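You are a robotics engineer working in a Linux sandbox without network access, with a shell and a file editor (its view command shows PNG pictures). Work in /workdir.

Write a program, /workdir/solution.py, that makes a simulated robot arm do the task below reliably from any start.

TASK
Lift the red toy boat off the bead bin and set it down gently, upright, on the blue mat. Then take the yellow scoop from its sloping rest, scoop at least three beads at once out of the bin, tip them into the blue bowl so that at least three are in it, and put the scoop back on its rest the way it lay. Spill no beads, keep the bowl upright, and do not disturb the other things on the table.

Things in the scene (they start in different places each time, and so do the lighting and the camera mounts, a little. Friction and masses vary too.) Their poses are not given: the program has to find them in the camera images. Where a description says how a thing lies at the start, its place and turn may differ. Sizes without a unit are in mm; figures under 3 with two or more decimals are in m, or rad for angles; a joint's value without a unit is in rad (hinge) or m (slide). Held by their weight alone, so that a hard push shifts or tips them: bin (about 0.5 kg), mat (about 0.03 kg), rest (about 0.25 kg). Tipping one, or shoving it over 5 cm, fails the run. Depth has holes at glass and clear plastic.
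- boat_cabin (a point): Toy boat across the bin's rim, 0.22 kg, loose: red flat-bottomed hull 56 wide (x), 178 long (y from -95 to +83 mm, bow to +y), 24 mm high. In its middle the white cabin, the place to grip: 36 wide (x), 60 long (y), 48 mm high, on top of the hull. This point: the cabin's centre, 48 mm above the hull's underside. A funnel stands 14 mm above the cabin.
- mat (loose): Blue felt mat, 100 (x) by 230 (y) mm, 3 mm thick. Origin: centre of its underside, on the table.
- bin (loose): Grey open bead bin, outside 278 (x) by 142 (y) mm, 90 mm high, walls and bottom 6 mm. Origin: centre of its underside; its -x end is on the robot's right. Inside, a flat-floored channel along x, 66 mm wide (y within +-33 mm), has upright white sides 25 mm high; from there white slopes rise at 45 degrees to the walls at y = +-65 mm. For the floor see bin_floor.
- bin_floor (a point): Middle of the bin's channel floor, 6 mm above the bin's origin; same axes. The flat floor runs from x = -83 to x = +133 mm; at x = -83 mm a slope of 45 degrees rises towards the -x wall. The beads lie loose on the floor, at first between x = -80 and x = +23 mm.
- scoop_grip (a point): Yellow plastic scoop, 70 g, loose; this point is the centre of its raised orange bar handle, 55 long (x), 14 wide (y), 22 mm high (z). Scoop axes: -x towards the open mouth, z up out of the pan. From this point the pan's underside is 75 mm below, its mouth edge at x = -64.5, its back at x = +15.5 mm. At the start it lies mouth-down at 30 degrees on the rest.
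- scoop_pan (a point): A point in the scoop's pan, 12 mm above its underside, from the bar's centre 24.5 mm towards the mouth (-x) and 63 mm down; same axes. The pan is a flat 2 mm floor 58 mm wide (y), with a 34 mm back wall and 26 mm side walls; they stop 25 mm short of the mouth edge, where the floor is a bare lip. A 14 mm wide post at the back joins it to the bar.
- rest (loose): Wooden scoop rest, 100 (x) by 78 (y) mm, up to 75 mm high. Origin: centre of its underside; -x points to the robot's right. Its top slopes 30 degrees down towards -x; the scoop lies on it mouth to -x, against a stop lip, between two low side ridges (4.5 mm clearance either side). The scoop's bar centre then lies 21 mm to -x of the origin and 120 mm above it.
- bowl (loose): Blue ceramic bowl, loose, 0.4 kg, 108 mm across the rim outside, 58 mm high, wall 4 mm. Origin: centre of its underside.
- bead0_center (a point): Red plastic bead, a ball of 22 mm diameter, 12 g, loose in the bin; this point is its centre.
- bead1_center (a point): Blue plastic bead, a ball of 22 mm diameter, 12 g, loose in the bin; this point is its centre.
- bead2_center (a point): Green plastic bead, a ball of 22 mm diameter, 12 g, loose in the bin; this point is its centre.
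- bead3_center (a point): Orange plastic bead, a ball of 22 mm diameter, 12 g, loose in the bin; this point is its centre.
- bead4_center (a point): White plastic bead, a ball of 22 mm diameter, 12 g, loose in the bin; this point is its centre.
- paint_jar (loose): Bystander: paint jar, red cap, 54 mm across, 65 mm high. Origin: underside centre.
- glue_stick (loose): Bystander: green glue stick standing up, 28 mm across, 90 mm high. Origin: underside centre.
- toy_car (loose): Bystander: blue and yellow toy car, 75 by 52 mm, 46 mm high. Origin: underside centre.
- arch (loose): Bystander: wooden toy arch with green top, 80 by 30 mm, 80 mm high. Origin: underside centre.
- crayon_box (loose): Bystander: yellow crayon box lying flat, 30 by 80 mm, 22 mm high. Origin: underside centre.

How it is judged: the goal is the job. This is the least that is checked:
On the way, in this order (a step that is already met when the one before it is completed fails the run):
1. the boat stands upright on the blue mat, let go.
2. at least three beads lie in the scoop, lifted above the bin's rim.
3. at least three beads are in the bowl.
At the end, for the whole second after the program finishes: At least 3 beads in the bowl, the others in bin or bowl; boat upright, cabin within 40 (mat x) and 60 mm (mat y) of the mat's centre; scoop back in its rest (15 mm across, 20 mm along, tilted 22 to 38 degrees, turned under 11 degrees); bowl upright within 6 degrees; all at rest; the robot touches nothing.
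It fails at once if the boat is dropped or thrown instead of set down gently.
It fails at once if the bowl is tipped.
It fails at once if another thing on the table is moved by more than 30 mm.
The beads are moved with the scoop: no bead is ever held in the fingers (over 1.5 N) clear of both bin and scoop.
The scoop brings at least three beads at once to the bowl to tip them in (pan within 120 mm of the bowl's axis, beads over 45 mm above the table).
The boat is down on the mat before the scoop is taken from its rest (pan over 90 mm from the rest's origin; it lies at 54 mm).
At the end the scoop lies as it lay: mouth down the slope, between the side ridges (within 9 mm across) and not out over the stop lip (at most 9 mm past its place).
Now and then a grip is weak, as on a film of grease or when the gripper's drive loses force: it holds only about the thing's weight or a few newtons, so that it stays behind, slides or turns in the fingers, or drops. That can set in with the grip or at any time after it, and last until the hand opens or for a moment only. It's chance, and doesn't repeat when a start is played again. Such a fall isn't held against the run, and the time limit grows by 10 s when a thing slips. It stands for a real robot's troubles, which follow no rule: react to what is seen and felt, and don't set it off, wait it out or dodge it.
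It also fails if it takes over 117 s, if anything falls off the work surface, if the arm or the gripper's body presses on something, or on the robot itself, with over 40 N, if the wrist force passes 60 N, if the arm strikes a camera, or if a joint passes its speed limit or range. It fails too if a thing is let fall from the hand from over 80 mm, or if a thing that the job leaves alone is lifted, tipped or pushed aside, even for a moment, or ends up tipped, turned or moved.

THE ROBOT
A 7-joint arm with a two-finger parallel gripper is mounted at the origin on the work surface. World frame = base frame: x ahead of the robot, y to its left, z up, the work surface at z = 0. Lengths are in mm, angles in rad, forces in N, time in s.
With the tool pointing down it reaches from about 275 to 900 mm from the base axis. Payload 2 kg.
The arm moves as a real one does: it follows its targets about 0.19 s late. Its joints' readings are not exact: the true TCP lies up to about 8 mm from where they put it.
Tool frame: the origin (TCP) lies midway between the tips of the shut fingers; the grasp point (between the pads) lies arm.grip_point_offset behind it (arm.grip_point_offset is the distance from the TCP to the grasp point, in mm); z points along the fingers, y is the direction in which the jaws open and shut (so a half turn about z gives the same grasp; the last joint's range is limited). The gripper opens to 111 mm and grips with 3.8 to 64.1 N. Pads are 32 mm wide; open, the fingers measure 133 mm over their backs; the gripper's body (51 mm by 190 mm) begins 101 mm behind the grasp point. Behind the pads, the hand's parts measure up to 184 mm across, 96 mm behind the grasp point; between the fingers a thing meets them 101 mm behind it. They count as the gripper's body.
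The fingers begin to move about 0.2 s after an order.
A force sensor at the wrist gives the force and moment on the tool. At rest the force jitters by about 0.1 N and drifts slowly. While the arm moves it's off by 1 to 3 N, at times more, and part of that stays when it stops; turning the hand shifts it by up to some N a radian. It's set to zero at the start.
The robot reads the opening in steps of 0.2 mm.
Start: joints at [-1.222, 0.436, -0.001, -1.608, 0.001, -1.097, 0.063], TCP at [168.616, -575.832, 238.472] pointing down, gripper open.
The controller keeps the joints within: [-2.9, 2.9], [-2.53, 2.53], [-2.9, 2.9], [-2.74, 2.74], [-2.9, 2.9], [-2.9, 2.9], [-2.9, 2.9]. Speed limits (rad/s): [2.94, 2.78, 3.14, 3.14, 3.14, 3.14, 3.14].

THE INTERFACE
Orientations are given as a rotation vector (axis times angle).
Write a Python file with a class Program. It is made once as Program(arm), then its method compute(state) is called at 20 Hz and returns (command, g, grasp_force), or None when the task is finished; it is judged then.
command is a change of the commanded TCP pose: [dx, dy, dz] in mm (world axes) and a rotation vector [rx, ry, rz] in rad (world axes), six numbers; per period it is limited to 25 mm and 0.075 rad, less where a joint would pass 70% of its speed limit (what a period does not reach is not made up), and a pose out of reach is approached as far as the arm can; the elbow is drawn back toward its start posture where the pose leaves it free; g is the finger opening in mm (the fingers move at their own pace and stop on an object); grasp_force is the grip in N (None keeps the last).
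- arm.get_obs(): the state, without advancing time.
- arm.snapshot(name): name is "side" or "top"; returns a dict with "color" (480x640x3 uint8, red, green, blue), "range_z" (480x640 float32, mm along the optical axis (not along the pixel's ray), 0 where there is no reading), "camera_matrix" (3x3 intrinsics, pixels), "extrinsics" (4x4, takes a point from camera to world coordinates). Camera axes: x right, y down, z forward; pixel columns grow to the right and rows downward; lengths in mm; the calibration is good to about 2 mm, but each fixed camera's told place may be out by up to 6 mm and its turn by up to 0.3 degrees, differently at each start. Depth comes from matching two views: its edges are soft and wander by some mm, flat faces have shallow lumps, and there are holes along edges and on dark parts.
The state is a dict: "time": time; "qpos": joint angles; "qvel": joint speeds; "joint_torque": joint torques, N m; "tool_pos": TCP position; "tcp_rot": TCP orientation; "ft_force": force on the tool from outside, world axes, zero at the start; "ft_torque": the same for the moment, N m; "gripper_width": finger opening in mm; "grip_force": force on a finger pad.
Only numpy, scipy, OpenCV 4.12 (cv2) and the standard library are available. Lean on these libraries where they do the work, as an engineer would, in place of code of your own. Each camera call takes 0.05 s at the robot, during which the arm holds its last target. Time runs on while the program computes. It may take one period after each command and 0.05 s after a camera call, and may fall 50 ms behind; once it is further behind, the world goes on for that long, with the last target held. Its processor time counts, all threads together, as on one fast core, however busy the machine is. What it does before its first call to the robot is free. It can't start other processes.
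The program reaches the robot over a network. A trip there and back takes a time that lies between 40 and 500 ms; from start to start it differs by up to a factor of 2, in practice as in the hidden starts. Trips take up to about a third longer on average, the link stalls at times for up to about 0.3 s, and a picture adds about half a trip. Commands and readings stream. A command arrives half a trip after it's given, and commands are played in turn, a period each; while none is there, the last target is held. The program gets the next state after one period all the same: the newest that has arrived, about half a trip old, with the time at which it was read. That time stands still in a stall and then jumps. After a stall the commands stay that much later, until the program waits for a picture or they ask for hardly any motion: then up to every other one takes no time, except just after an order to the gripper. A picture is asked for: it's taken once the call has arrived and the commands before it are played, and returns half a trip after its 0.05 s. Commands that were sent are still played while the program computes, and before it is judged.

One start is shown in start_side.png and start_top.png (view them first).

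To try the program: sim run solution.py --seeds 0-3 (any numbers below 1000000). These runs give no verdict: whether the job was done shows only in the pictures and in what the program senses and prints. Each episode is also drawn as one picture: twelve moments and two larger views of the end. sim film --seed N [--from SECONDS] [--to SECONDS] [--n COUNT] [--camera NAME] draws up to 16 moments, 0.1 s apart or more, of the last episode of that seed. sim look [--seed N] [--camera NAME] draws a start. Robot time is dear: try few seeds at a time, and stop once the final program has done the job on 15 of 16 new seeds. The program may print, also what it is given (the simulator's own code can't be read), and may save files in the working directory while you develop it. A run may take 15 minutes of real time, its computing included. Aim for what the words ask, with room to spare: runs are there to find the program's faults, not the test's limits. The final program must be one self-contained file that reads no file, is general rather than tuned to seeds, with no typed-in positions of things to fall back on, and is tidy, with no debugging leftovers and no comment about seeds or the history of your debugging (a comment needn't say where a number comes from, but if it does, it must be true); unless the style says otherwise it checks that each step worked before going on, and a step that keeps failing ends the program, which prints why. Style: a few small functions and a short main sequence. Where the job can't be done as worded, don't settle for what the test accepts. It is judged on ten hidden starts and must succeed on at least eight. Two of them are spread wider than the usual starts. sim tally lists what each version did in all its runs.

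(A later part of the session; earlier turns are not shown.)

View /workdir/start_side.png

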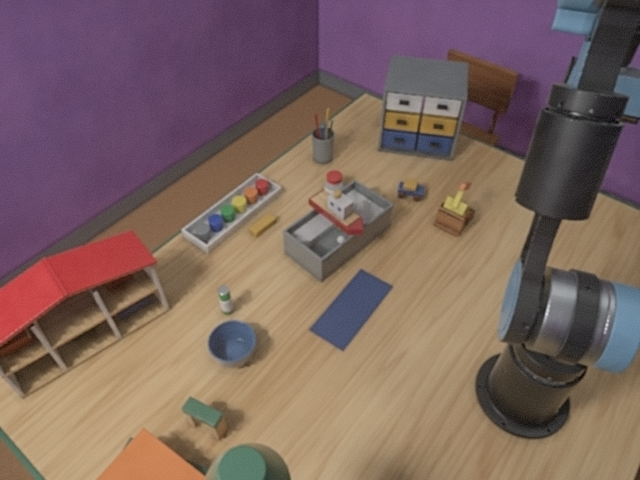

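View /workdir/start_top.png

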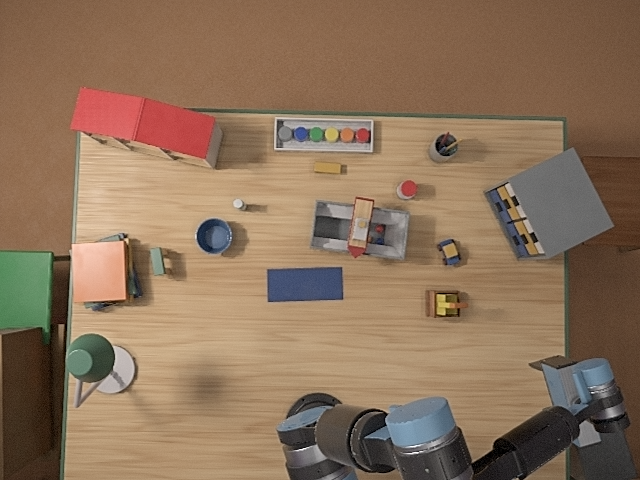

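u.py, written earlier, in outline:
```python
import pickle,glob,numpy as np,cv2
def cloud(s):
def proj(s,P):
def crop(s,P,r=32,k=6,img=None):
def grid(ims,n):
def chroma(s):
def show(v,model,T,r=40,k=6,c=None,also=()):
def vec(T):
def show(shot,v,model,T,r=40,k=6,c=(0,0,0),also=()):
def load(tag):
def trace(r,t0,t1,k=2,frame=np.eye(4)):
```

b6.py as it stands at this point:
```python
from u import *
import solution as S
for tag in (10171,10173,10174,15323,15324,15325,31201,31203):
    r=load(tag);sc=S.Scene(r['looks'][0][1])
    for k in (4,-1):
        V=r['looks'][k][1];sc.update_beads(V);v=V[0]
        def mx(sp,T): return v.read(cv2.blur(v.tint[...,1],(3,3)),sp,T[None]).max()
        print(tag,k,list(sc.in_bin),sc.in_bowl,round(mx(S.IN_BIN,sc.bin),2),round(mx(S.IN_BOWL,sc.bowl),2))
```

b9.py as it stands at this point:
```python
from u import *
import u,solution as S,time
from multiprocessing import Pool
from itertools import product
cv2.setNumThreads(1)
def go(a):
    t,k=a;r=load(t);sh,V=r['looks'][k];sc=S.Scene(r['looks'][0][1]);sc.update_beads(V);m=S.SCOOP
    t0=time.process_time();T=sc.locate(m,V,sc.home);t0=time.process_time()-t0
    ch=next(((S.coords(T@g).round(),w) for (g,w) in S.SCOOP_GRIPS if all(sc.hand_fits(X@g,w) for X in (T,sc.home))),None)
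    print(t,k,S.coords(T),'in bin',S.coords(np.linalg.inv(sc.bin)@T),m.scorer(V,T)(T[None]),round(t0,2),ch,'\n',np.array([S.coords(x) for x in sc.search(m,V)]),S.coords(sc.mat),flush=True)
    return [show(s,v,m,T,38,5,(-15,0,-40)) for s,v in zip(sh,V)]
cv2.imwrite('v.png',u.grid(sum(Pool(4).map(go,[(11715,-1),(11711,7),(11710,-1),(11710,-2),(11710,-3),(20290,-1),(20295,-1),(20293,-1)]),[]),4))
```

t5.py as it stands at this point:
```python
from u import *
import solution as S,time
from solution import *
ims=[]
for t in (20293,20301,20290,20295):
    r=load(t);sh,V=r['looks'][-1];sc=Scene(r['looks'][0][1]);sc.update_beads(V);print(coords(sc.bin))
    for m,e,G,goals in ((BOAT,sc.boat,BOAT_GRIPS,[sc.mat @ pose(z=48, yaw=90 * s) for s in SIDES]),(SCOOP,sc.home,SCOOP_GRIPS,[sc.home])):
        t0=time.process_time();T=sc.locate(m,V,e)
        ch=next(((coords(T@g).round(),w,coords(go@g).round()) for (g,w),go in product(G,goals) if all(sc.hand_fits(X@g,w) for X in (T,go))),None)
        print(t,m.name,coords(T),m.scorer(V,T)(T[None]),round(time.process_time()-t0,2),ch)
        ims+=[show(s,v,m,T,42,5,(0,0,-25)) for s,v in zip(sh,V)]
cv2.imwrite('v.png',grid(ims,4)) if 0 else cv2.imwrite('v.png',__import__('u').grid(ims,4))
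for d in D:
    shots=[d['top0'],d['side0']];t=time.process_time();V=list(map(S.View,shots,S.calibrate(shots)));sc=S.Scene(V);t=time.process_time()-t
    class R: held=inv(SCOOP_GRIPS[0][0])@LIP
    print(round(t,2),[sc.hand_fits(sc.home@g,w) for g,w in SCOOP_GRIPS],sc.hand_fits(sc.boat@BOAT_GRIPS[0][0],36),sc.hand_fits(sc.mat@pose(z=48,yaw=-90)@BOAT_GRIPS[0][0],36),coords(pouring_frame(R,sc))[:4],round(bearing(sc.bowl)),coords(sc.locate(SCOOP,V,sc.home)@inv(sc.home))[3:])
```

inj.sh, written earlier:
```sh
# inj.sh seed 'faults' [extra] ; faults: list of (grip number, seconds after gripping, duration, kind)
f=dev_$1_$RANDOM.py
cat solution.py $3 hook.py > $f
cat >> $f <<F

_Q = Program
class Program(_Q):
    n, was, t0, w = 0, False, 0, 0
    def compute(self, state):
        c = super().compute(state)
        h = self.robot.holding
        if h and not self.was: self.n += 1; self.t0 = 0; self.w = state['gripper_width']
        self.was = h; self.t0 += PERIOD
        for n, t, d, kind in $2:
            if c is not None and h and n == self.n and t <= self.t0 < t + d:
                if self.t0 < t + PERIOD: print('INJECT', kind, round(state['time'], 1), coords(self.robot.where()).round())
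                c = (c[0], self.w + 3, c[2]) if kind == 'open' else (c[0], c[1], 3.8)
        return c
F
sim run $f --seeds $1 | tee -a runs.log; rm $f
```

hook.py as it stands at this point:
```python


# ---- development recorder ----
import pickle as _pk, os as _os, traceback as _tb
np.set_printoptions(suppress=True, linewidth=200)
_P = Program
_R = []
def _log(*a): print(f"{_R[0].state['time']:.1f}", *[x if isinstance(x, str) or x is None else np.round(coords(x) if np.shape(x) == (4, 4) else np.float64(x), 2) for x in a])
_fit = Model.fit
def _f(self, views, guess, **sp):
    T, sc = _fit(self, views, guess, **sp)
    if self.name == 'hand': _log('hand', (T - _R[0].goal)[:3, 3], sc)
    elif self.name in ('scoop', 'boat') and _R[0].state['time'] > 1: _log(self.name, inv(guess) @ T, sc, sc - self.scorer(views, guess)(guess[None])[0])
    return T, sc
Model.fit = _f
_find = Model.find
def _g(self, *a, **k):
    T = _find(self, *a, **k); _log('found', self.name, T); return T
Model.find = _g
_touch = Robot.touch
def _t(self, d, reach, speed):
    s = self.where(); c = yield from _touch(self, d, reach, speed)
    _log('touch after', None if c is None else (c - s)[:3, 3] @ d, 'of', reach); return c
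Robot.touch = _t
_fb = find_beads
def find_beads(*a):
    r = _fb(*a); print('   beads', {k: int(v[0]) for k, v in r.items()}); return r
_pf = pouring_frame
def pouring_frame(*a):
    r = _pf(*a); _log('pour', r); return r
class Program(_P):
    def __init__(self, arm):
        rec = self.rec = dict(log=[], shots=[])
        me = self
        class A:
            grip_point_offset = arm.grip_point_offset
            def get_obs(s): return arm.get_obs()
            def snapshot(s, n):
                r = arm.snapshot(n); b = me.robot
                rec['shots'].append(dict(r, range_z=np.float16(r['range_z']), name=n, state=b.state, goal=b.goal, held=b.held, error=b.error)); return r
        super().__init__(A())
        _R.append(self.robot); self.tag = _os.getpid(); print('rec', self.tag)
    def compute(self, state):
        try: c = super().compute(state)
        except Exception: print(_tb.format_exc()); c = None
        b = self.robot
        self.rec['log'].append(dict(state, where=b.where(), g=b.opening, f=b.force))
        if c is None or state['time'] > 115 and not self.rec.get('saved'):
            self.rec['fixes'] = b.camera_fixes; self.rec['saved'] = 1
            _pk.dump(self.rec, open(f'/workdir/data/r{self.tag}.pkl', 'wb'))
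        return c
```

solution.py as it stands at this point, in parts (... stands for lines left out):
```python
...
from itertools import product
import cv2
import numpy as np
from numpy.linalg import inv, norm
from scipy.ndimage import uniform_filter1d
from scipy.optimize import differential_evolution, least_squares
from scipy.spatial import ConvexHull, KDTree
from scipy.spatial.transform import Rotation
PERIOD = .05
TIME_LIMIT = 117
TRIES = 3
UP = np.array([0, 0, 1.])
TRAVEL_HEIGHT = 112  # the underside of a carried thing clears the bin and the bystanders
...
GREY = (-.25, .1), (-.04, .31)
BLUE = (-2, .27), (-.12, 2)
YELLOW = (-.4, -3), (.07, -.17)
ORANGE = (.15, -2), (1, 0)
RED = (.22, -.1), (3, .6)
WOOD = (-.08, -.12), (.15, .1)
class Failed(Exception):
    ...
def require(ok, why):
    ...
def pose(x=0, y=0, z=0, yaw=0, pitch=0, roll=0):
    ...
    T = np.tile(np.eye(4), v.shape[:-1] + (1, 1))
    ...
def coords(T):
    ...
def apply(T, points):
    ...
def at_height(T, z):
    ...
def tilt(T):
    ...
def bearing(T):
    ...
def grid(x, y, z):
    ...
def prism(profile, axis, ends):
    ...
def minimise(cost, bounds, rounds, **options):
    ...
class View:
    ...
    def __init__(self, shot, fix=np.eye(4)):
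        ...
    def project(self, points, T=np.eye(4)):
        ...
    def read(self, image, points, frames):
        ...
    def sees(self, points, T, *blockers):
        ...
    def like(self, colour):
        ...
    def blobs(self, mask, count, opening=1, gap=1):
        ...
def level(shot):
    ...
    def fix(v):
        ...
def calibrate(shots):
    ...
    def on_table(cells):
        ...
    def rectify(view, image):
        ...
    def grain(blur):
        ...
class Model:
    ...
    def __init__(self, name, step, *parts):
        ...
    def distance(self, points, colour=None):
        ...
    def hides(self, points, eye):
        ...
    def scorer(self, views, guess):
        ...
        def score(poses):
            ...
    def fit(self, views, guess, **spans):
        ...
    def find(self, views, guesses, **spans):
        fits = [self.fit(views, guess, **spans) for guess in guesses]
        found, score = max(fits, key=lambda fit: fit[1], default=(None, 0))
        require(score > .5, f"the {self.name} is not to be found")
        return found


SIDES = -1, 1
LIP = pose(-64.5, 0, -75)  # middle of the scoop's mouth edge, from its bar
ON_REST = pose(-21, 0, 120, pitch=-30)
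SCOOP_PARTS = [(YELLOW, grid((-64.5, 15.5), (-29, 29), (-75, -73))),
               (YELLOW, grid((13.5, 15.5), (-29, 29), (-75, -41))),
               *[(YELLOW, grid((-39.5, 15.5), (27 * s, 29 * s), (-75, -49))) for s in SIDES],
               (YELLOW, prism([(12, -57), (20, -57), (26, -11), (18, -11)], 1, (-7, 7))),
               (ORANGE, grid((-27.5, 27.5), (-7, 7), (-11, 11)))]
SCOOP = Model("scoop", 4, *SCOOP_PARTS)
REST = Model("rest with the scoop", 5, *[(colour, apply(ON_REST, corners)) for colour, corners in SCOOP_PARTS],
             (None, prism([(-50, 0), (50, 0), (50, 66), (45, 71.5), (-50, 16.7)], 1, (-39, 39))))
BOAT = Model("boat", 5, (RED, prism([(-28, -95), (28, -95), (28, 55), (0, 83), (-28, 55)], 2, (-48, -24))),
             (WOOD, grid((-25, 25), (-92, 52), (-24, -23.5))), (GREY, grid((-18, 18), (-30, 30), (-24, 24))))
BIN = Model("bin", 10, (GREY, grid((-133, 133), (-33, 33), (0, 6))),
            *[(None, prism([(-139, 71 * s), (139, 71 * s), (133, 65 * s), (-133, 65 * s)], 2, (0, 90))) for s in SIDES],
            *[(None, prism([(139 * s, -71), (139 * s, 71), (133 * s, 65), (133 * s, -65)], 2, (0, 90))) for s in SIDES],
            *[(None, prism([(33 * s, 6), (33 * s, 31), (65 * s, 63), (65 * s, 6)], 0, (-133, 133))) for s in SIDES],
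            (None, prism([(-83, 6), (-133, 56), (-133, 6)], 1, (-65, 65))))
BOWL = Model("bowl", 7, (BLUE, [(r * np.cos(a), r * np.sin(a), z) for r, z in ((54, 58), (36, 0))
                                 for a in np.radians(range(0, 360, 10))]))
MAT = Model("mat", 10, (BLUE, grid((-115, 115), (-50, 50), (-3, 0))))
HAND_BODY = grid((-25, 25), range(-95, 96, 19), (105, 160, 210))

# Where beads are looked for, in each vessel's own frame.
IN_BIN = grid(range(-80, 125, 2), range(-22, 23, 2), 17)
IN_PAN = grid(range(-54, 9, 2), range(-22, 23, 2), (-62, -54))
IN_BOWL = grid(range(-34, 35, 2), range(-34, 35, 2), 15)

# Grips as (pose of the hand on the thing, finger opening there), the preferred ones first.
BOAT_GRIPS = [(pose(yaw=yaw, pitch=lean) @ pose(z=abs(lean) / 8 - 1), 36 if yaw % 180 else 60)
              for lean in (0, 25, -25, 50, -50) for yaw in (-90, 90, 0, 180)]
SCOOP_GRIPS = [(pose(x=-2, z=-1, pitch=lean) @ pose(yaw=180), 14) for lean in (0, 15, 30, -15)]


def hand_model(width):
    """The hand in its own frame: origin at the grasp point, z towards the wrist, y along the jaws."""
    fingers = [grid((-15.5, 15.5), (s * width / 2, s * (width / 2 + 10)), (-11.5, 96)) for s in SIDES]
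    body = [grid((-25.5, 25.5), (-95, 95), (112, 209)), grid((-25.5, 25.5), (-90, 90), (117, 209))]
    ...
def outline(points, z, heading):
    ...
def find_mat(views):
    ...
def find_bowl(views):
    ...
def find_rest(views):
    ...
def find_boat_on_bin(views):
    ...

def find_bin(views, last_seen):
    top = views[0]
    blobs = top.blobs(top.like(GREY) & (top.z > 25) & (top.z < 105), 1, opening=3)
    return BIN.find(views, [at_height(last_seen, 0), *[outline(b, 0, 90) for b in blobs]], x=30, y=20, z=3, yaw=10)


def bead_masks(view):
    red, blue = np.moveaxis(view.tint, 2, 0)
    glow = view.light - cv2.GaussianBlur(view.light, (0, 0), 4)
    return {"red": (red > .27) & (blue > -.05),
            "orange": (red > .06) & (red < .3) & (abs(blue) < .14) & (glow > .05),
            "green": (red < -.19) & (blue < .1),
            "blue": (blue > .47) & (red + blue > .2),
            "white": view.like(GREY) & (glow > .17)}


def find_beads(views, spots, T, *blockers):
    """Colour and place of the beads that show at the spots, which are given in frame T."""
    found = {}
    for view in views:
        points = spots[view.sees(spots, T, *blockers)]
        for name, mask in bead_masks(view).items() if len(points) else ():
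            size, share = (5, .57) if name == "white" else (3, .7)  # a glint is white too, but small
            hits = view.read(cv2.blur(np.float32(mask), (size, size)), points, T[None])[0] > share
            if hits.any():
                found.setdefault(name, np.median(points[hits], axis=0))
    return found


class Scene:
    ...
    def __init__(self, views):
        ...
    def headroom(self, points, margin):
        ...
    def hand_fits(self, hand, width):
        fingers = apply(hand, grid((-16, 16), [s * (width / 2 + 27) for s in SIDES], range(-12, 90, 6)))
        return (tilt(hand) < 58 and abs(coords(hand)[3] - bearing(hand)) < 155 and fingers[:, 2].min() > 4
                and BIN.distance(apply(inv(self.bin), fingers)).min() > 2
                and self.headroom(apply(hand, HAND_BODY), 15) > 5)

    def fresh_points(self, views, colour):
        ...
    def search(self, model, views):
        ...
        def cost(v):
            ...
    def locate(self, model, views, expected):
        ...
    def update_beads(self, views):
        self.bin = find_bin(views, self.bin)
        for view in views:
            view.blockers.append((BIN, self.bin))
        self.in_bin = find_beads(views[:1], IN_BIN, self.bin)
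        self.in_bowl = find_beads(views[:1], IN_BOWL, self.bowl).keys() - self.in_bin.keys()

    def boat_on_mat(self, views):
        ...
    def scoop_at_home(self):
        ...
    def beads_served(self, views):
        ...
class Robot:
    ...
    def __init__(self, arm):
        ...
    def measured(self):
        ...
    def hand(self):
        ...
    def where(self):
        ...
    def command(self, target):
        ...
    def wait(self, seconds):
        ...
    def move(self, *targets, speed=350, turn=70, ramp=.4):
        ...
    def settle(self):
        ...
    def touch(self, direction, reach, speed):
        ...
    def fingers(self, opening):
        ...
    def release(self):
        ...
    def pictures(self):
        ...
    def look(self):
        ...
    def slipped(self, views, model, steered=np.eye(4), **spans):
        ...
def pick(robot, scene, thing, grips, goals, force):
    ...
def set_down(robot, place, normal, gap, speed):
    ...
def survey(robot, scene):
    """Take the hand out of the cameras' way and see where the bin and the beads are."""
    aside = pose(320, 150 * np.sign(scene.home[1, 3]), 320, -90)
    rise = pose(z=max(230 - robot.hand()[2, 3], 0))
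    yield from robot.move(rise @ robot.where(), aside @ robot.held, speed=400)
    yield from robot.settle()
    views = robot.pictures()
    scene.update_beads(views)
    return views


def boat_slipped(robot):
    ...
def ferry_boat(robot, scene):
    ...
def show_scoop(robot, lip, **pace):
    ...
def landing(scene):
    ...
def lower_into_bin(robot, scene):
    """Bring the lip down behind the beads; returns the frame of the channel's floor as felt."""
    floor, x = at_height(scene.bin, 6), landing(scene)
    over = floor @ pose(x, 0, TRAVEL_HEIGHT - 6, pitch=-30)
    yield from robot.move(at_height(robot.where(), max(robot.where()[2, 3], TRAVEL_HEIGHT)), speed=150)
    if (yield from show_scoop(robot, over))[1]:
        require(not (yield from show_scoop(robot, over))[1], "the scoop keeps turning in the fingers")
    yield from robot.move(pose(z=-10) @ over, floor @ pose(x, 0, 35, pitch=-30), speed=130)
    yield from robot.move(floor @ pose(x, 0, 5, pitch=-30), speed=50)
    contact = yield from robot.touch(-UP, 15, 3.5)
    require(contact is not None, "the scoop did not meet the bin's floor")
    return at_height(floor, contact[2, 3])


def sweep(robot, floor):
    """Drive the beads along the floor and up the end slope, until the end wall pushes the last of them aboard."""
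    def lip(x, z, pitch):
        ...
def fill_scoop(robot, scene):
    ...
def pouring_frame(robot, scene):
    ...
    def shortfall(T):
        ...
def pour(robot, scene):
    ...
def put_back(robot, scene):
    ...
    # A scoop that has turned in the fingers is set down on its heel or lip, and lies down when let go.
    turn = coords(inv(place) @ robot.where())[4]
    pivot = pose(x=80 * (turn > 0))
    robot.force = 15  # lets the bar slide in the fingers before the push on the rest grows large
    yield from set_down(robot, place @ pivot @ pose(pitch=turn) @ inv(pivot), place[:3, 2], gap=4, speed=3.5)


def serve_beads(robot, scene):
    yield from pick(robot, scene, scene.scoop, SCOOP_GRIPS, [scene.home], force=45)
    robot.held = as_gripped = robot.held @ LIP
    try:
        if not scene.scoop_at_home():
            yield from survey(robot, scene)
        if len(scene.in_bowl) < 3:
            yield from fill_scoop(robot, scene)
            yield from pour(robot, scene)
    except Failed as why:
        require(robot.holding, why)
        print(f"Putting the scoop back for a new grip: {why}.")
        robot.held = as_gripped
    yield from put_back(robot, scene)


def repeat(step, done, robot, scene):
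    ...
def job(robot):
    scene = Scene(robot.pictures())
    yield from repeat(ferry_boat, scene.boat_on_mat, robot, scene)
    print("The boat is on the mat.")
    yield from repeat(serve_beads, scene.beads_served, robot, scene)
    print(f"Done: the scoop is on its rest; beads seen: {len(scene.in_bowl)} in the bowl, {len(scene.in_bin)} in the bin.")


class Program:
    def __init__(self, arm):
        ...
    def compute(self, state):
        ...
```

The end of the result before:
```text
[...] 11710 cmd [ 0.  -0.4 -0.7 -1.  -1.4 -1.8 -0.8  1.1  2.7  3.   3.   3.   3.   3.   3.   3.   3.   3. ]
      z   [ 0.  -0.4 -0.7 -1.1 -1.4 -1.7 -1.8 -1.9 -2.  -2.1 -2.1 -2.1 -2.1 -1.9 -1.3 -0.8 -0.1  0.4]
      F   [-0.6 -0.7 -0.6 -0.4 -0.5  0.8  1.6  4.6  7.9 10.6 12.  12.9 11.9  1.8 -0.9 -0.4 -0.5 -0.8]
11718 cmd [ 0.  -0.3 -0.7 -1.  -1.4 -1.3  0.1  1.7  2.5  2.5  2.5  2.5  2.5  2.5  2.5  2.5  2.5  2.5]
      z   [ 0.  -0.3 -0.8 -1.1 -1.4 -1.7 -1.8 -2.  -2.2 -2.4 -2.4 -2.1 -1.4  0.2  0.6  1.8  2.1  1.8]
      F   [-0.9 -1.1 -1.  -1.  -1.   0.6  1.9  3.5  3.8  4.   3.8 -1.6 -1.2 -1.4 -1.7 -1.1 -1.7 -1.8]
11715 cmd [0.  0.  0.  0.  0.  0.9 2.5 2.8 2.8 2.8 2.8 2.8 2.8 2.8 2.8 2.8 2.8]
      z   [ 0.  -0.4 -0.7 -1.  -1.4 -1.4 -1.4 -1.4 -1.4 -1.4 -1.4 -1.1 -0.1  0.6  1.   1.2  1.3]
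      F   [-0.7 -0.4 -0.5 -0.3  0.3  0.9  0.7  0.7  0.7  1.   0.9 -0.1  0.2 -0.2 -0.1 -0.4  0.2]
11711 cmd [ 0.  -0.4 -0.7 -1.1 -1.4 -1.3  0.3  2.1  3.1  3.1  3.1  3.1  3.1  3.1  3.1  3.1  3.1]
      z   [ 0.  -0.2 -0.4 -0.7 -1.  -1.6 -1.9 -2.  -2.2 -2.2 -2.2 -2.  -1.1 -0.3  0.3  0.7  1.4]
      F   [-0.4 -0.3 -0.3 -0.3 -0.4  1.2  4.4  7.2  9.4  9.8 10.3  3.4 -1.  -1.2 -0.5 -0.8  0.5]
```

```bash
cd /workdir && cat > b10.py <<'E'
from u import *
import u,solution as S,sys
from numpy.linalg import inv
ims=[]
for tag in eval(sys.argv[1]):
    r=load(tag)
    for sh,V in r['looks']:
        s=sh[0];w=s['state']['gripper_width'];H=S.pose(*s['error'])@s['goal']
        if not(12<w<16 and abs(S.coords(H@s['held'])[4]-28)<1): continue
        m=S.hand_model(w);H,_=m.fit(V,H,x=14,y=14,z=14);T=H@s['held']@inv(S.LIP)
        for v in V: v.blockers.append((m,H))
        print(tag,list(S.find_beads(V,S.IN_PAN,T,(S.SCOOP,T))),list(S.find_beads(V[:1],S.IN_PAN,T,(S.SCOOP,T))))
        v=V[0];im=s['color'][...,::-1].copy()
        for n,c in zip(S.bead_masks(v).values(),((0,0,255),(0,140,255),(0,255,0),(255,0,0),(255,255,255))): im[n]=c
        ims+=[show(s,v,None,T,24,5,(-25,0,-60)),show(dict(color=im[...,::-1]),v,None,T,24,5,(-25,0,-60))]
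cv2.imwrite('v.png',u.grid(ims,6))
E
python b10.py 11710,2138,2143,2133,31201,31203
```

View /workdir/v.png

```text
11710 ['red', 'green', 'white'] ['red', 'green', 'white']
2138 ['red', 'orange', 'green', 'blue', 'white'] ['red', 'orange', 'green', 'blue', 'white']
2143 ['red', 'orange', 'green', 'blue', 'white'] ['red', 'orange', 'green', 'blue']
2133 ['red', 'orange', 'green', 'blue', 'white'] ['red', 'orange', 'green', 'blue', 'white']
31201 ['red', 'orange', 'green', 'blue', 'white'] ['red', 'orange', 'green', 'blue', 'white']
31203 ['red', 'white', 'orange', 'green'] ['red', 'white']
```

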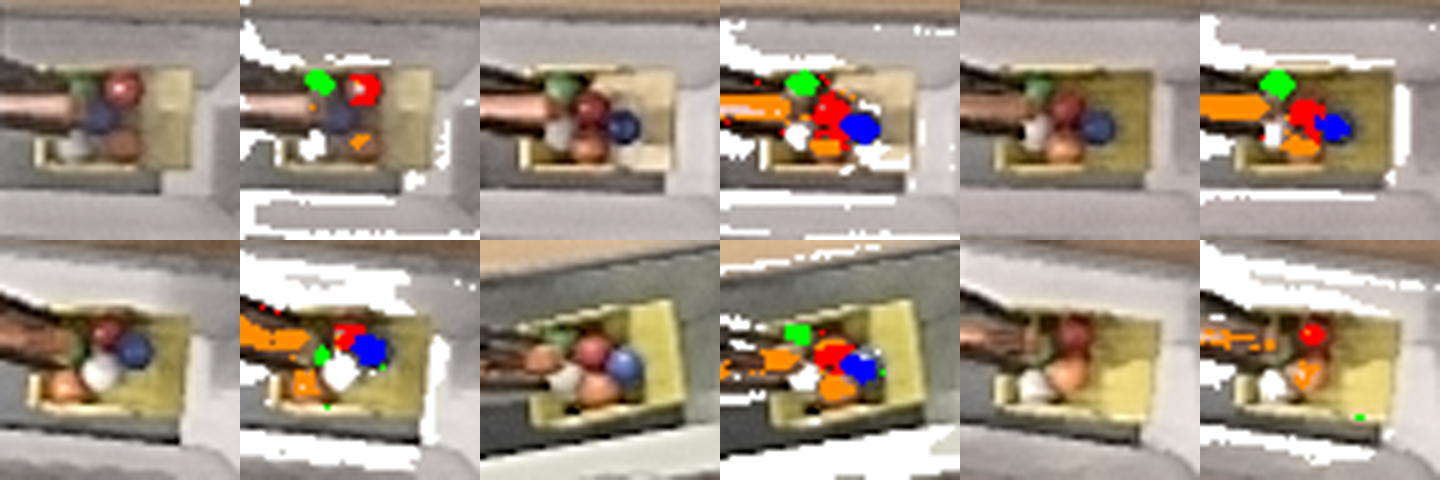

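```bash
cd /workdir && cat > b11.py <<'E'
from u import *
import u,solution as S,sys
from numpy.linalg import inv
from multiprocessing import Pool
cv2.setNumThreads(1)
def feats(v,spots,T,*bl):
    p=spots[v.sees(spots,T,*bl)]
    if not len(p): return 'hidden'
    rd=lambda a:v.read(cv2.blur(np.float32(a),(3,3)),p,T[None])[0]
    red,blue=rd(v.tint[...,0]),rd(v.tint[...,1]);glow=rd(v.light-cv2.GaussianBlur(v.light,(0,0),4))
    mx=lambda a,m:a[m].max() if m.any() else -9
    return 'R %.2f O %.2f G %.2f B %.2f W %.2f'%(mx(red,blue>-.05),mx(red,(abs(blue)<.14)&(glow>.03)&(red<.3)),mx(-red,blue<.1),mx(blue,red+blue>.15),mx(glow,(red>-.25)&(red<.1)&(blue>-.04)&(blue<.31)))
def go(tag):
    r=load(tag);out=[];sc=S.Scene(r['looks'][0][1]);first=1
    for k,(sh,V) in enumerate(r['looks']):
        s=sh[0];w=s['state']['gripper_width'];H=S.pose(*s['error'])@s['goal']
        if 12<w<16 and S.coords(H@s['held'])[4]>24:
            m=S.hand_model(w);H,_=m.fit(V,H,x=14,y=14,z=14);T=H@s['held']@inv(S.LIP)
            for v in V: v.blockers.append((m,H))
            out.append(f'pan  {tag} '+feats(V[0],S.IN_PAN,T,(S.SCOOP,T))+' | '+feats(V[1],S.IN_PAN,T,(S.SCOOP,T)))
        elif H[2,3]>300 and (first or k==len(r['looks'])-1):
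            sc.update_beads(V);out.append(f'{"bin0" if first else "bin1"} {tag} '+feats(V[0],S.IN_BIN,sc.bin)+' | '+feats(V[0],S.IN_BOWL,sc.bowl));first=0
    return out
print('\n'.join(sorted(sum(Pool(4).map(go,[10171,10173,10174,15323,15324,15325,31201,31203,2138,2143,2133,11710,11711,11715,11718]),[]))))
E
OMP_NUM_THREADS=1 python b11.py
```

```text
bin0 11710 R 0.36 O 0.14 G 0.43 B 0.57 W 0.54 | R -0.14 O -9.00 G -9.00 B 0.44 W -0.10
bin0 11711 R 0.57 O 0.21 G 0.49 B 0.64 W 0.62 | R -0.20 O -9.00 G -9.00 B -9.00 W -9.00
bin0 11715 R 0.31 O 0.13 G 0.38 B 0.54 W 0.53 | R -0.08 O -9.00 G -9.00 B 0.37 W 0.14
bin0 11718 R 0.33 O 0.21 G 0.35 B 0.53 W 0.57 | R -0.10 O -9.00 G -9.00 B 0.34 W 0.21
bin0 15323 R 0.45 O 0.20 G 0.53 B 0.60 W 0.53 | R -0.07 O -9.00 G -9.00 B -9.00 W 0.20
bin0 15324 R 0.44 O 0.21 G 0.50 B 0.61 W 0.66 | R -0.12 O -9.00 G -9.00 B -9.00 W 0.16
bin0 15325 R 0.42 O 0.25 G 0.50 B 0.65 W 0.86 | R -0.14 O -9.00 G -9.00 B -9.00 W 0.20
bin0 2133 R 0.40 O 0.17 G 0.54 B 0.62 W 0.57 | R -0.11 O -9.00 G -9.00 B -9.00 W 0.07
bin0 2138 R 0.56 O 0.25 G 0.45 B 0.69 W 0.64 | R -0.06 O -9.00 G -9.00 B 0.47 W 0.13
bin0 2143 R 0.49 O 0.19 G 0.50 B 0.60 W 0.56 | R -0.17 O -9.00 G -9.00 B -9.00 W 0.17
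bin0 31201 R 0.42 O 0.19 G 0.50 B 0.62 W 0.58 | R -0.12 O -9.00 G -9.00 B -9.00 W 0.14
bin0 31203 R 0.39 O 0.15 G 0.54 B 0.60 W 0.59 | R -0.29 O -9.00 G -9.00 B -9.00 W -9.00
bin1 11710 R -0.12 O -9.00 G -9.00 B -9.00 W 0.07 | R 0.21 O 0.23 G 0.15 B 0.40 W 0.21
bin1 11711 R 0.50 O 0.19 G 0.46 B 0.70 W 0.79 | R -0.21 O -9.00 G -9.00 B -9.00 W -9.00
bin1 11715 R 0.31 O 0.20 G 0.38 B 0.54 W 0.54 | R -0.07 O -9.00 G -9.00 B 0.37 W 0.15
bin1 11718 R 0.23 O 0.15 G 0.18 B 0.41 W 0.52 | R -0.11 O -9.00 G -9.00 B 0.34 W 0.21
bin1 15323 R -0.14 O -9.00 G -9.00 B -9.00 W 0.42 | R 0.47 O 0.17 G 0.75 B 0.64 W 0.73
bin1 15324 R -0.15 O -9.00 G -9.00 B -9.00 W 0.09 | R 0.39 O 0.16 G 0.58 B 0.71 W 1.03
bin1 15325 R -0.10 O -9.00 G -9.00 B -9.00 W 0.88 | R 0.63 O 0.24 G 0.73 B 0.73 W 0.26
bin1 2133 R -0.18 O -9.00 G -9.00 B -9.00 W 0.13 | R 0.46 O 0.13 G 0.86 B 0.80 W 0.97
bin1 2138 R -0.10 O -9.00 G -9.00 B 0.27 W 0.10 | R 0.48 O 0.21 G 0.65 B 0.85 W 0.78
bin1 2143 R -0.11 O -9.00 G -9.00 B -9.00 W 0.15 | R 0.77 O 0.28 G 0.75 B 0.75 W 0.81
bin1 31201 R -0.17 O -9.00 G -9.00 B -9.00 W 0.09 | R 0.48 O 0.16 G 0.70 B 0.70 W 0.76
bin1 31203 R -0.19 O -9.00 G -9.00 B 0.65 W 0.12 | R 0.40 O 0.09 G 0.73 B 0.49 W 0.56
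pan  11710 R 0.38 O 0.29 G 0.26 B 0.42 W 0.48 | R -0.06 O 0.05 G 0.15 B 0.33 W 0.40
pan  11711 R -0.11 O 0.18 G 0.13 B -9.00 W 0.15 | R -0.16 O -9.00 G -9.00 B -9.00 W 0.04
pan  11718 R -0.06 O 0.01 G 0.10 B -9.00 W 0.13 | R -0.09 O -0.07 G 0.11 B -9.00 W 0.33
pan  15323 R 0.57 O 0.22 G 0.13 B 0.58 W 0.55 | R 0.30 O 0.18 G 0.10 B 0.43 W 0.32
pan  15324 R 0.46 O 0.17 G 0.31 B 0.69 W 0.76 | R 0.11 O 0.18 G 0.13 B 0.53 W 0.46
pan  15325 R 0.57 O 0.30 G 0.27 B 0.55 W 0.05 | R 0.29 O 0.15 G 0.08 B 0.47 W 0.06
pan  2133 R 0.50 O 0.18 G 0.24 B 0.62 W 0.65 | R 0.10 O 0.11 G 0.33 B 0.43 W 0.46
pan  2138 R 0.82 O 0.30 G 0.34 B 0.66 W 0.63 | R 0.05 O 0.14 G 0.10 B -9.00 W 0.25
pan  2143 R 0.79 O 0.30 G 0.38 B 0.58 W 0.69 | R 0.16 O 0.17 G 0.12 B 0.25 W 0.39
pan  31201 R 0.78 O 0.30 G 0.29 B 0.62 W 0.60 | R -0.12 O -0.11 G 0.17 B -9.00 W 0.68
pan  31203 R 0.54 O 0.17 G 0.17 B 0.06 W 0.57 | R 0.04 O 0.17 G 0.38 B -9.00 W 0.34
```

```bash
cd /workdir && python - <<'E'
s=open('solution.py').read()
def rep(a,b):
    global s
    assert s.count(a)==1,a
    s=s.replace(a,b)
rep('def bead_masks(view):','def bead_masks(view, bluer_than):')
rep('(red > .27) & (blue > -.05)','(red > .24) & (blue > -.05)')
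rep('(red < .3) & (abs(blue) < .14) & (glow > .05)','(red < .3) & (abs(blue) < .14) & (glow > .02)')
rep('(blue > .47) & (red + blue > .2)','(blue > bluer_than) & (red + blue > .18)')
rep('def find_beads(views, spots, T, *blockers):','def find_beads(views, spots, T, *blockers, bluer_than=.33):')
rep('bead_masks(view).items()','bead_masks(view, bluer_than).items()')
rep('IN_BOWL, self.bowl).keys()','IN_BOWL, self.bowl, bluer_than=.5).keys()')
rep('''    aside = pose(320, 150 * np.sign(scene.home[1, 3]), 320, -90)
''','')
rep('aside @ robot.held','ASIDE @ robot.held')
rep('''        return (tilt(hand) < 58 and abs(coords(hand)[3] - bearing(hand)) < 155 and fingers[:, 2].min() > 4
                and BIN.distance(apply(inv(self.bin), fingers)).min() > 2
                and self.headroom(apply(hand, HAND_BODY), 15) > 5)''','''        gaps = [model.distance(apply(inv(at), fingers)).min() for model, at in ((BIN, self.bin), (BOWL, self.bowl))]
        return (tilt(hand) < 58 and abs(coords(hand)[3] - bearing(hand)) < 155 and fingers[:, 2].min() > 4
                and min(gaps) > 2 and self.headroom(apply(hand, HAND_BODY), 15) > 5)''')
rep('''SCOOP_GRIPS = [(pose(x=-2, z=-1, pitch=lean) @ pose(yaw=180), 14) for lean in (0, 15, 30, -15)]''','''SCOOP_GRIPS = [(pose(x=x, z=-1, pitch=lean) @ pose(yaw=180), 14)
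               for x, lean in ((-2, 0), (-2, 15), (-2, 30), (-2, -15), (12, 45), (15, 65))]
ASIDE = pose(290, 0, 440, -90)  # where the hand hides nothing from either camera''')
rep('''    if (yield from show_scoop(robot, over))[1]:
        require(not (yield from show_scoop(robot, over))[1], "the scoop keeps turning in the fingers")
''','''    _, slipped = yield from show_scoop(robot, over)
    require(not slipped, "the scoop has slipped")
''')
rep('''    require(contact is not None, "the scoop did not meet the bin's floor")
    return at_height(floor, contact[2, 3])
''','''    require(contact is not None, "the scoop did not meet the bin's floor")
    yield robot.command(pose(z=-2) @ contact)
    for _ in range(24):
        if (yield from robot.wait(PERIOD))[2] > 6.5:
            return at_height(floor, contact[2, 3])
    raise Failed("the scoop gives way in the fingers instead of resting firmly on the floor")
''')
rep('''def serve_beads(robot, scene):
    yield from pick(''','''def serve_beads(robot, scene):
    if scene.scoop_at_home():
        landing(scene)  # fails if there is nothing to take the scoop for
    yield from pick(''')
rep('''        if len(scene.in_bowl) < 3:
''','''        if len(scene.in_bowl) < 3:
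            require(tilt(robot.held) < 35, "it is held too much askew to scoop")
''')
rep('''    print(f"Done: the scoop is on its rest; beads seen: {len(scene.in_bowl)} in the bowl, {len(scene.in_bin)} in the bin.")''','''    print(f"Done. The scoop is on its rest. Beads seen in the bowl: {len(scene.in_bowl)}, bin: {len(scene.in_bin)}.")''')
open('solution.py','w').write(s)
h=open('hook.py').read().replace("def find_beads(*a):\n    r = _fb(*a)","def find_beads(*a, **k):\n    r = _fb(*a, **k)");open('hook.py','w').write(h)
E
sed -i 's/S.bead_masks(v)/S.bead_masks(v,.33)/' b10.py; python b10.py 11710,2138,2143,2133,31201,31203,11718,11711,15323,15324,15325; python b6.py; OMP_NUM_THREADS=1 python b9.py | grep "in bin"; python t5.py | tail -16
```

```text
11710 ['red', 'orange', 'green', 'blue', 'white'] ['red', 'orange', 'green', 'blue', 'white']
2138 ['red', 'orange', 'green', 'blue', 'white'] ['red', 'orange', 'green', 'blue', 'white']
2143 ['red', 'orange', 'green', 'blue', 'white'] ['red', 'orange', 'green', 'blue']
2133 ['red', 'orange', 'green', 'blue', 'white'] ['red', 'orange', 'green', 'blue', 'white']
31201 ['red', 'orange', 'green', 'blue', 'white'] ['red', 'orange', 'green', 'blue', 'white']
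31203 ['red', 'white', 'orange', 'green'] ['red', 'white']
11718 ['white'] []
11711 ['orange', 'white'] ['orange', 'white']
10171 4 ['red', 'orange', 'green', 'blue', 'white'] set() 0.62 0.5
10171 -1 [] {'green', 'white', 'orange', 'red', 'blue'} 0.23 0.74
10173 4 ['red', 'orange', 'green', 'blue', 'white'] set() 0.61 0.54
10173 -1 ['red', 'blue'] {'green', 'white', 'orange'} 0.64 0.53
10174 4 ['red', 'orange', 'green', 'blue', 'white'] set() 0.65 0.55
10174 -1 [] {'green', 'white', 'orange', 'red', 'blue'} 0.25 0.87
15323 4 ['red', 'orange', 'green', 'blue', 'white'] set() 0.6 0.55
15323 -1 ['white'] {'green', 'orange', 'red', 'blue'} 0.26 0.64
15324 4 ['red', 'orange', 'green', 'blue', 'white'] set() 0.61 0.56
15324 -1 [] {'green', 'white', 'orange', 'red', 'blue'} 0.26 0.71
15325 4 ['red', 'orange', 'green', 'blue', 'white'] set() 0.65 0.55
15325 -1 ['white'] {'green', 'orange', 'red', 'blue'} 0.24 0.76
31201 4 ['red', 'orange', 'green', 'blue', 'white'] set() 0.62 0.53
31201 -1 [] {'green', 'white', 'orange', 'red', 'blue'} 0.27 0.7
31203 4 ['red', 'orange', 'green', 'blue', 'white'] set() 0.6 0.49
31203 -1 ['blue'] {'green', 'white', 'orange', 'red'} 0.65 0.49
11715 -1 [612.8  242.32  81.93  95.63   1.33   3.87] in bin [102.77   0.57  79.39   2.61   1.33   3.87] [0.68] 1.1 (array([613., 240.,  81., -84.,  -1.,  -4.]), 14) 
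11710 -2 [ 439.38 -300.56   80.04   92.88  -54.01   -9.51] in bin [-204.52  160.54   80.34    4.37  -54.01   -9.51] [0.82] 1.13 (array([ 439., -293.,   89.,  -94.,    9.,    6.]), 14) 
11710 -1 [ 439.01 -305.53   69.84   91.7   -72.59   -9.45] in bin [-209.74  160.39   69.63    3.21  -72.59   -9.45] [0.81] 1.1 (array([ 439., -301.,   81.,  -96.,   28.,    3.]), 14) 
11711 7 [583.36  10.95  84.1   92.73   1.15   0.28] in bin [105.52   2.33  81.25  -1.35   1.15   0.28] [0.76] 1.1 (array([583.,   9.,  83., -87.,  -1.,  -0.]), 14) 
20293 -1 [544.29 283.07 120.65  98.95 -32.47   0.05] in bin [199.65  81.06 119.41   8.14 -32.47   0.05] [0.85] 0.15 (array([544., 282., 119., -81.,  32.,  -0.]), 14) 
20290 -1 [ 621.49 -202.88   24.39    0.74   83.65  -84.25] in bin [-162.34   14.82   22.18  -91.58   83.65  -84.25] [0.81] 1.26 None 
20295 -1 [673.2   33.46  86.4   78.34  -6.81  44.51] in bin [104.31 -38.56  82.82  -4.84  -6.81  44.51] [0.78] 1.36 None 
11710 -3 [ 433.37 -303.45   61.54   79.61  -77.28   -3.33] in bin [-207.58  166.26   59.76   -8.98  -77.28   -3.33] [0.75] 1.57 (array([ 434., -299.,   76., -103.,   12.,    1.]), 14) 
1.33 [np.True_, np.True_, np.True_, np.True_, np.True_, np.True_] True True [ 449.91 -292.15    0.     90.  ] -33 [-0.22 -1.72  2.07]
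1.21 [np.True_, np.True_, np.True_, np.True_, np.True_, np.True_] True True [455.1  365.81   0.   109.4 ] 39 [-1.46 -0.89  1.64]
1.39 [np.True_, np.True_, np.True_, np.True_, np.True_, np.True_] True True [ 604.99 -222.58    0.     90.  ] -20 [0.53 0.43 2.59]
1.16 [np.True_, np.True_, np.True_, np.True_, np.True_, np.True_] True True [466.69 367.44   0.   109.11] 38 [0.71 0.16 2.43]
1.23 [np.True_, np.True_, np.True_, np.True_, np.True_, np.True_] True True [581.27 196.39   0.    99.33] 19 [-0.72  0.09  1.52]
1.18 [np.True_, np.True_, np.True_, np.True_, np.True_, np.True_] True True [ 475.51 -390.69    0.     90.  ] -39 [-0.55  0.25  1.86]
1.28 [np.True_, np.True_, np.True_, np.True_, np.True_, np.True_] True True [ 548.59 -267.13    0.     90.  ] -26 [-1.41  0.03  1.66]
1.37 [np.True_, np.True_, np.True_, np.True_, np.True_, np.True_] True True [539.21 410.32   0.   108.63] 37 [-0.54 -0.42  1.05]
1.27 [np.True_, np.True_, np.True_, np.True_, np.True_, np.True_] True True [400.96 208.41   0.   103.73] 27 [-0.2  -0.62  2.08]
1.67 [np.True_, np.True_, np.True_, np.True_, np.True_, np.True_] True True [ 469.27 -311.19    0.     90.  ] -34 [-0.55  0.68  2.29]
1.93 [np.True_, np.True_, np.True_, np.True_, np.True_, np.True_] True True [400.71 251.61   0.   106.06] 32 [-0.32 -0.09  3.05]
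2.01 [np.True_, np.True_, np.True_, np.False_, np.True_, np.True_] True True [473.69 340.42   0.   107.85] 36 [-1.21 -0.95  2.23]
1.78 [np.True_, np.True_, np.True_, np.True_, np.True_, np.True_] True True [ 454.72 -373.36    0.     90.  ] -39 [-1.38 -0.31  1.68]
1.65 [np.True_, np.True_, np.True_, np.True_, np.True_, np.True_] True True [ 517.45 -362.48    0.     90.  ] -35 [-0.55 -0.15  2.31]
1.62 [np.True_, np.True_, np.True_, np.True_, np.True_, np.True_] True True [475.56 270.37   0.   104.81] 30 [-0.29 -0.15  1.54]
1.96 [np.True_, np.True_, np.True_, np.True_, np.True_, np.True_] True True [442.64 305.91   0.   107.32] 35 [-0.25  0.61  2.76]
```

```bash
cd /workdir && (bash inj.sh 38 "[(2,11.5,0.8,'open')]" > o1 2>&1 &
bash inj.sh 39 "[(2,3,99,'weak')]" > o2 2>&1 &
bash inj.sh 36 "[(2,25.8,0.8,'open')]" > o3 2>&1 &
bash inj.sh 37 "[(2,5.2,0.8,'open')]" > o4 2>&1 & wait); cat o1 o2 o3 o4 | grep -v " hand \|^    0.0"
```

```text
seed 38: ran (95.93 s, 4.41 s of it while the program computed)
  peaks (forces smoothed over 0.04 s; joint_speed as a share of its limit): {'wrist_N': 18.99, 'joint_speed': 0.45}
  printed:
    rec 19723
    9.2 boat [-1.23 -3.95 -4.94  0.    0.    3.05] 0.78 0.02
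    13.1 boat [ 1.72  1.42 -1.3  -0.    0.    1.45] 0.84 0.02
    16.8 touch after 6.61 of 18.0
    20.5 found bin [633.43   5.66   0.28  92.47   0.     0.  ]
       beads {'red': -64, 'orange': -34, 'green': -32, 'blue': -64, 'white': 6}
       beads {}
    20.5 boat [ 3.61 -0.99 -2.7   0.92  0.23  3.02] 0.83 0.02
    The boat is on the mat.
    30.6 scoop [ 2.4   0.    2.55 -0.   -2.9   0.  ] 0.78 0.03
    36.6 touch after 8.5 of 15.0
    INJECT open 39.2 [635. -42.   6.  92. -19.  -0.]
    serve_beads: it slipped out of the fingers.
    44.3 found bin [633.7    5.76  -1.17  92.39   0.     0.  ]
       beads {'red': -75, 'orange': 23, 'green': -48, 'blue': -72, 'white': -52}
       beads {}
    44.3 scoop [ 17.27 -19.2   -6.1  -11.33  10.55   7.77] 0.37 0.07
    44.3 scoop [ 16.94 -10.53   2.82  -7.48  13.93  11.7 ] 0.4 0.02
    44.3 scoop [-5.65  0.34 -6.91 -3.41 -1.05 -3.79] 0.78 0.03
    44.3 scoop [-6.06 -1.1  -7.41 -3.26 -1.03 -2.87] 0.78 0.03
    44.3 scoop [-5.75  0.02 -6.58 -4.56 -1.07 -3.41] 0.78 0.04
    44.3 found scoop [633.55  30.01  82.31  92.49   1.41   1.62]
    54.1 found bin [633.5    5.61  -0.16  92.43   0.     0.  ]
       beads {'red': -78, 'orange': -54, 'green': -52, 'blue': -74, 'white': -55}
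       beads {}
    57.7 scoop [-4.03  0.    0.17 -0.   -5.21 -0.  ] 0.79 0.02
    62.5 touch after 3.29 of 15.0
    73.8 scoop [-4.  -0.   6.1 -0.  -0.9  0. ] 0.65 0.02
       beads {'red': -24, 'orange': -36, 'blue': -18, 'white': 0, 'green': 4}
    Beads in the scoop: 5.
    73.8 pour [405.32 217.06   0.   104.09   0.     0.  ]
    77.4 scoop [ 4.59  0.   -9.14 -0.    1.09  0.  ] 0.75 0.0
    86.0 scoop [-5.86  0.   -0.83 -0.   -3.6  -0.  ] 0.75 0.01
    89.6 touch after 2.38 of 11.0
    93.6 found bin [633.59   5.59  -0.38  92.49   0.     0.  ]
       beads {}
       beads {'orange': -6, 'green': 16, 'blue': -24, 'white': 0}
    93.6 scoop [-2.49 -0.73  0.34  1.38 -2.5  -1.12] 0.8 0.02
    Done. The scoop is on its rest. Beads seen in the bowl: 4, bin: 0.
seed 38 drawn, picture: /workdir/pics/film_46_38.png
1 run
seed 39: ran (101.67 s, 3.82 s of it while the program computed)
  peaks (forces smoothed over 0.04 s; joint_speed as a share of its limit): {'wrist_N': 20.37, 'joint_speed': 0.4}
  printed:
    rec 19715
    10.2 boat [-0.14 -1.38  2.05  0.    0.    0.61] 0.79 0.01
    14.5 boat [-0.18  2.78  3.14 -0.    0.   -0.47] 0.75 0.01
    18.7 touch after 5.85 of 18.0
    22.6 found bin [689.16  92.2    1.39  86.9    0.     0.  ]
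       beads {'red': -58, 'orange': -32, 'green': -32, 'blue': -66, 'white': 6}
       beads {}
    22.6 boat [ 0.94  2.14  3.03 -0.11 -0.73 -1.84] 0.8 0.02
    The boat is on the mat.
    INJECT weak 32.2 [692. 142. 112.  87. -30.   0.]
    32.5 scoop [-1.61 -0.    0.91 -0.   -2.99 -0.  ] 0.77 0.01
    38.3 touch after 5.75 of 15.0
    Putting the scoop back for a new grip: the scoop gives way in the fingers instead of resting firmly on the floor.
    42.6 scoop [ 0.39  0.    1.51  0.   -1.72 -0.  ] 0.76 0.0
    47.2 touch after 5.0 of 11.0
    51.2 found bin [689.14  92.28   1.02  86.92   0.     0.  ]
       beads {'red': -58, 'orange': -32, 'green': -30, 'blue': -66, 'white': 6}
       beads {}
    51.2 scoop [-0.79  0.37  0.59  1.2  -1.52 -0.23] 0.79 0.01
    61.1 scoop [-1.29  0.    0.77  0.   -2.38  0.  ] 0.75 0.0
    67.0 touch after 6.61 of 15.0
    78.4 scoop [ 1.65  0.    4.13  0.    1.05 -0.  ] 0.62 0.01
       beads {'red': -24, 'orange': -23, 'green': -2, 'blue': -12, 'white': 2}
    Beads in the scoop: 5.
    78.4 pour [422.5  254.03   0.   105.51   0.     0.  ]
    82.0 scoop [ 6.29 -0.   -4.9  -0.    3.57  0.  ] 0.71 -0.03
    90.7 scoop [ 0.24  0.   -0.12  0.    0.48  0.  ] 0.76 0.0
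    94.6 touch after 2.49 of 11.0
    98.7 found bin [689.47  91.62   0.28  86.94   0.     0.  ]
       beads {}
       beads {'red': -10, 'orange': -26, 'green': 12, 'blue': -3, 'white': -24}
    98.7 scoop [-1.35  0.52  0.53  1.6  -1.96 -0.19] 0.78 0.01
    Done. The scoop is on its rest. Beads seen in the bowl: 5, bin: 0.
seed 39 drawn, picture: /workdir/pics/film_44_39.png
1 run
seed 36: ran (87.45 s, 4.12 s of it while the program computed)
  peaks (forces smoothed over 0.04 s; joint_speed as a share of its limit): {'wrist_N': 18.41, 'joint_speed': 0.45}
  printed:
    rec 19716
    8.7 boat [-2.31 -0.81 -0.71  0.    0.   -0.02] 0.78 0.0
    12.7 boat [0.29 3.99 3.99 0.   0.   1.82] 0.75 0.02
    17.3 touch after 8.68 of 18.0
    21.0 found bin [604.39 -99.96   0.45  88.24   0.     0.  ]
       beads {'red': -66, 'orange': -32, 'green': -25, 'blue': -66, 'white': 8}
       beads {}
    21.0 boat [ 0.26  5.96  4.67  0.26 -0.6  -2.73] 0.77 0.02
    The boat is on the mat.
    30.5 scoop [-0.87  0.    2.23 -0.   -3.08  0.  ] 0.76 0.01
    36.6 touch after 6.35 of 15.0
    48.1 scoop [ 1.09  0.    6.92 -0.    0.16  0.  ] 0.55 0.02
       beads {'red': -36, 'orange': -20, 'blue': -18, 'white': 2, 'green': -1}
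    Beads in the scoop: 5.
    48.1 pour [ 448.66 -275.11    0.     90.      0.      0.  ]
    51.1 scoop [-10.34   0.    -4.79   0.    -9.16   0.  ] 0.65 0.01
    INJECT open 56.2 [ 449. -275.   55.   90.  -33.    0.]
    serve_beads: it slipped out of the fingers.
    61.1 found bin [ 604.72 -100.48    0.23   88.42    0.      0.  ]
       beads {}
       beads {'orange': 6}
    61.1 scoop [17.98 10.8  -3.31 -2.28  9.12 -1.57] 0.33 0.09
    61.1 scoop [16.2   0.78  3.75 -1.4  10.51 -2.1 ] 0.36 0.02
    61.1 scoop [-2.49  4.84  6.27  4.91 -4.09  1.2 ] 0.79 0.12
    61.1 scoop [-0.03  6.    6.59  5.83 -1.2   1.19] 0.79 0.13
    61.1 scoop [4.97 2.2  1.78 5.51 4.32 1.63] 0.79 0.04
    61.1 found scoop [ 450.12 -276.89  117.6   103.82  -26.93   -2.41]
    71.4 found bin [ 604.72 -100.5     0.06   88.44    0.      0.  ]
       beads {}
       beads {'red': 12, 'orange': -12, 'green': -2, 'blue': 20, 'white': -12}
    76.3 scoop [ 3.34  0.    2.64  0.   -0.87  0.  ] 0.77 0.02
    80.8 touch after 5.39 of 11.0
    84.9 found bin [ 604.72 -100.5     0.     88.44    0.      0.  ]
       beads {}
       beads {'red': 14, 'orange': -12, 'green': -2, 'blue': 20, 'white': -12}
    84.9 scoop [-2.01 -1.2   0.    0.03 -2.3   0.2 ] 0.81 0.01
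    Done. The scoop is on its rest. Beads seen in the bowl: 5, bin: 0.
seed 36 drawn, picture: /workdir/pics/film_43_36.png
1 run
seed 37: ran (88.38 s, 3.85 s of it while the program computed)
  peaks (forces smoothed over 0.04 s; joint_speed as a share of its limit): {'wrist_N': 14.14, 'joint_speed': 0.4}
  printed:
    rec 19720
    8.2 boat [-2.7  -2.19 -1.91 -0.    0.   -0.06] 0.81 0.02
    11.7 boat [ 0.91  1.85  2.42 -0.    0.    0.82] 0.8 0.02
    16.3 touch after 10.71 of 18.0
    19.9 found bin [593.04 -94.37   3.5   93.94   0.     0.  ]
       beads {'red': -68, 'orange': -32, 'green': -26, 'blue': -60, 'white': 4}
       beads {}
    19.9 boat [ 1.37  2.17 -0.54  0.83 -1.23  2.48] 0.84 0.03
    The boat is on the mat.
    28.6 scoop [-3.12  0.   -1.37  0.   -2.67 -0.  ] 0.8 0.01
    INJECT open 31.9 [590. -44.  11.  94. -30.  -0.]
    serve_beads: it slipped out of the fingers.
    37.0 found bin [592.87 -94.03   3.69  94.06   0.     0.  ]
       beads {'red': -68, 'orange': 78, 'green': -26, 'blue': -62, 'white': 4}
       beads {}
    37.0 scoop [ 14.43  16.3   -0.97   2.24   3.87 -10.52] 0.3 0.02
    37.0 scoop [13.79  1.63  3.44 11.91 10.33 -1.53] 0.33 0.03
    37.0 scoop [-17.53   2.24  -5.29  -7.25 -15.02   0.98] 0.68 0.09
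    37.0 scoop [-0.25 -1.87 -8.28 -8.55 -4.   -4.69] 0.78 0.08
    37.0 scoop [-11.77   7.65   7.8    6.35 -17.97  -3.96] 0.64 0.08
    37.0 found scoop [583.8    8.05  82.95  95.42   1.76   0.52]
    46.4 found bin [592.85 -94.35   3.22  94.09   0.     0.  ]
       beads {'red': -68, 'orange': -32, 'green': -26, 'blue': -60, 'white': 4}
       beads {}
    50.2 scoop [-4.85  0.    0.18  0.   -4.39 -0.  ] 0.81 0.02
    55.6 touch after 4.63 of 15.0
    66.9 scoop [-0.83  0.    9.34  0.   -1.52  0.  ] 0.65 0.01
       beads {'red': -36, 'orange': -16, 'blue': -20, 'white': 1, 'green': 0}
    Beads in the scoop: 5.
    66.9 pour [ 413.57 -213.56    0.     90.      0.      0.  ]
    69.7 scoop [-8.17  0.   -4.01 -0.   -6.21 -0.  ] 0.69 0.02
    77.8 scoop [-6.01 -0.   -2.01 -0.   -5.23 -0.  ] 0.83 0.03
    81.9 touch after 4.31 of 11.0
    85.8 found bin [593.21 -95.28   2.45  94.12   0.     0.  ]
       beads {}
       beads {'red': -4, 'orange': -21, 'green': 16, 'blue': 16, 'white': -6}
    85.8 scoop [-0.82  1.26  0.21  1.99 -2.   -0.7 ] 0.83 0.01
    Done. The scoop is on its rest. Beads seen in the bowl: 5, bin: 0.
seed 37 drawn, picture: /workdir/pics/film_45_37.png
1 run
```

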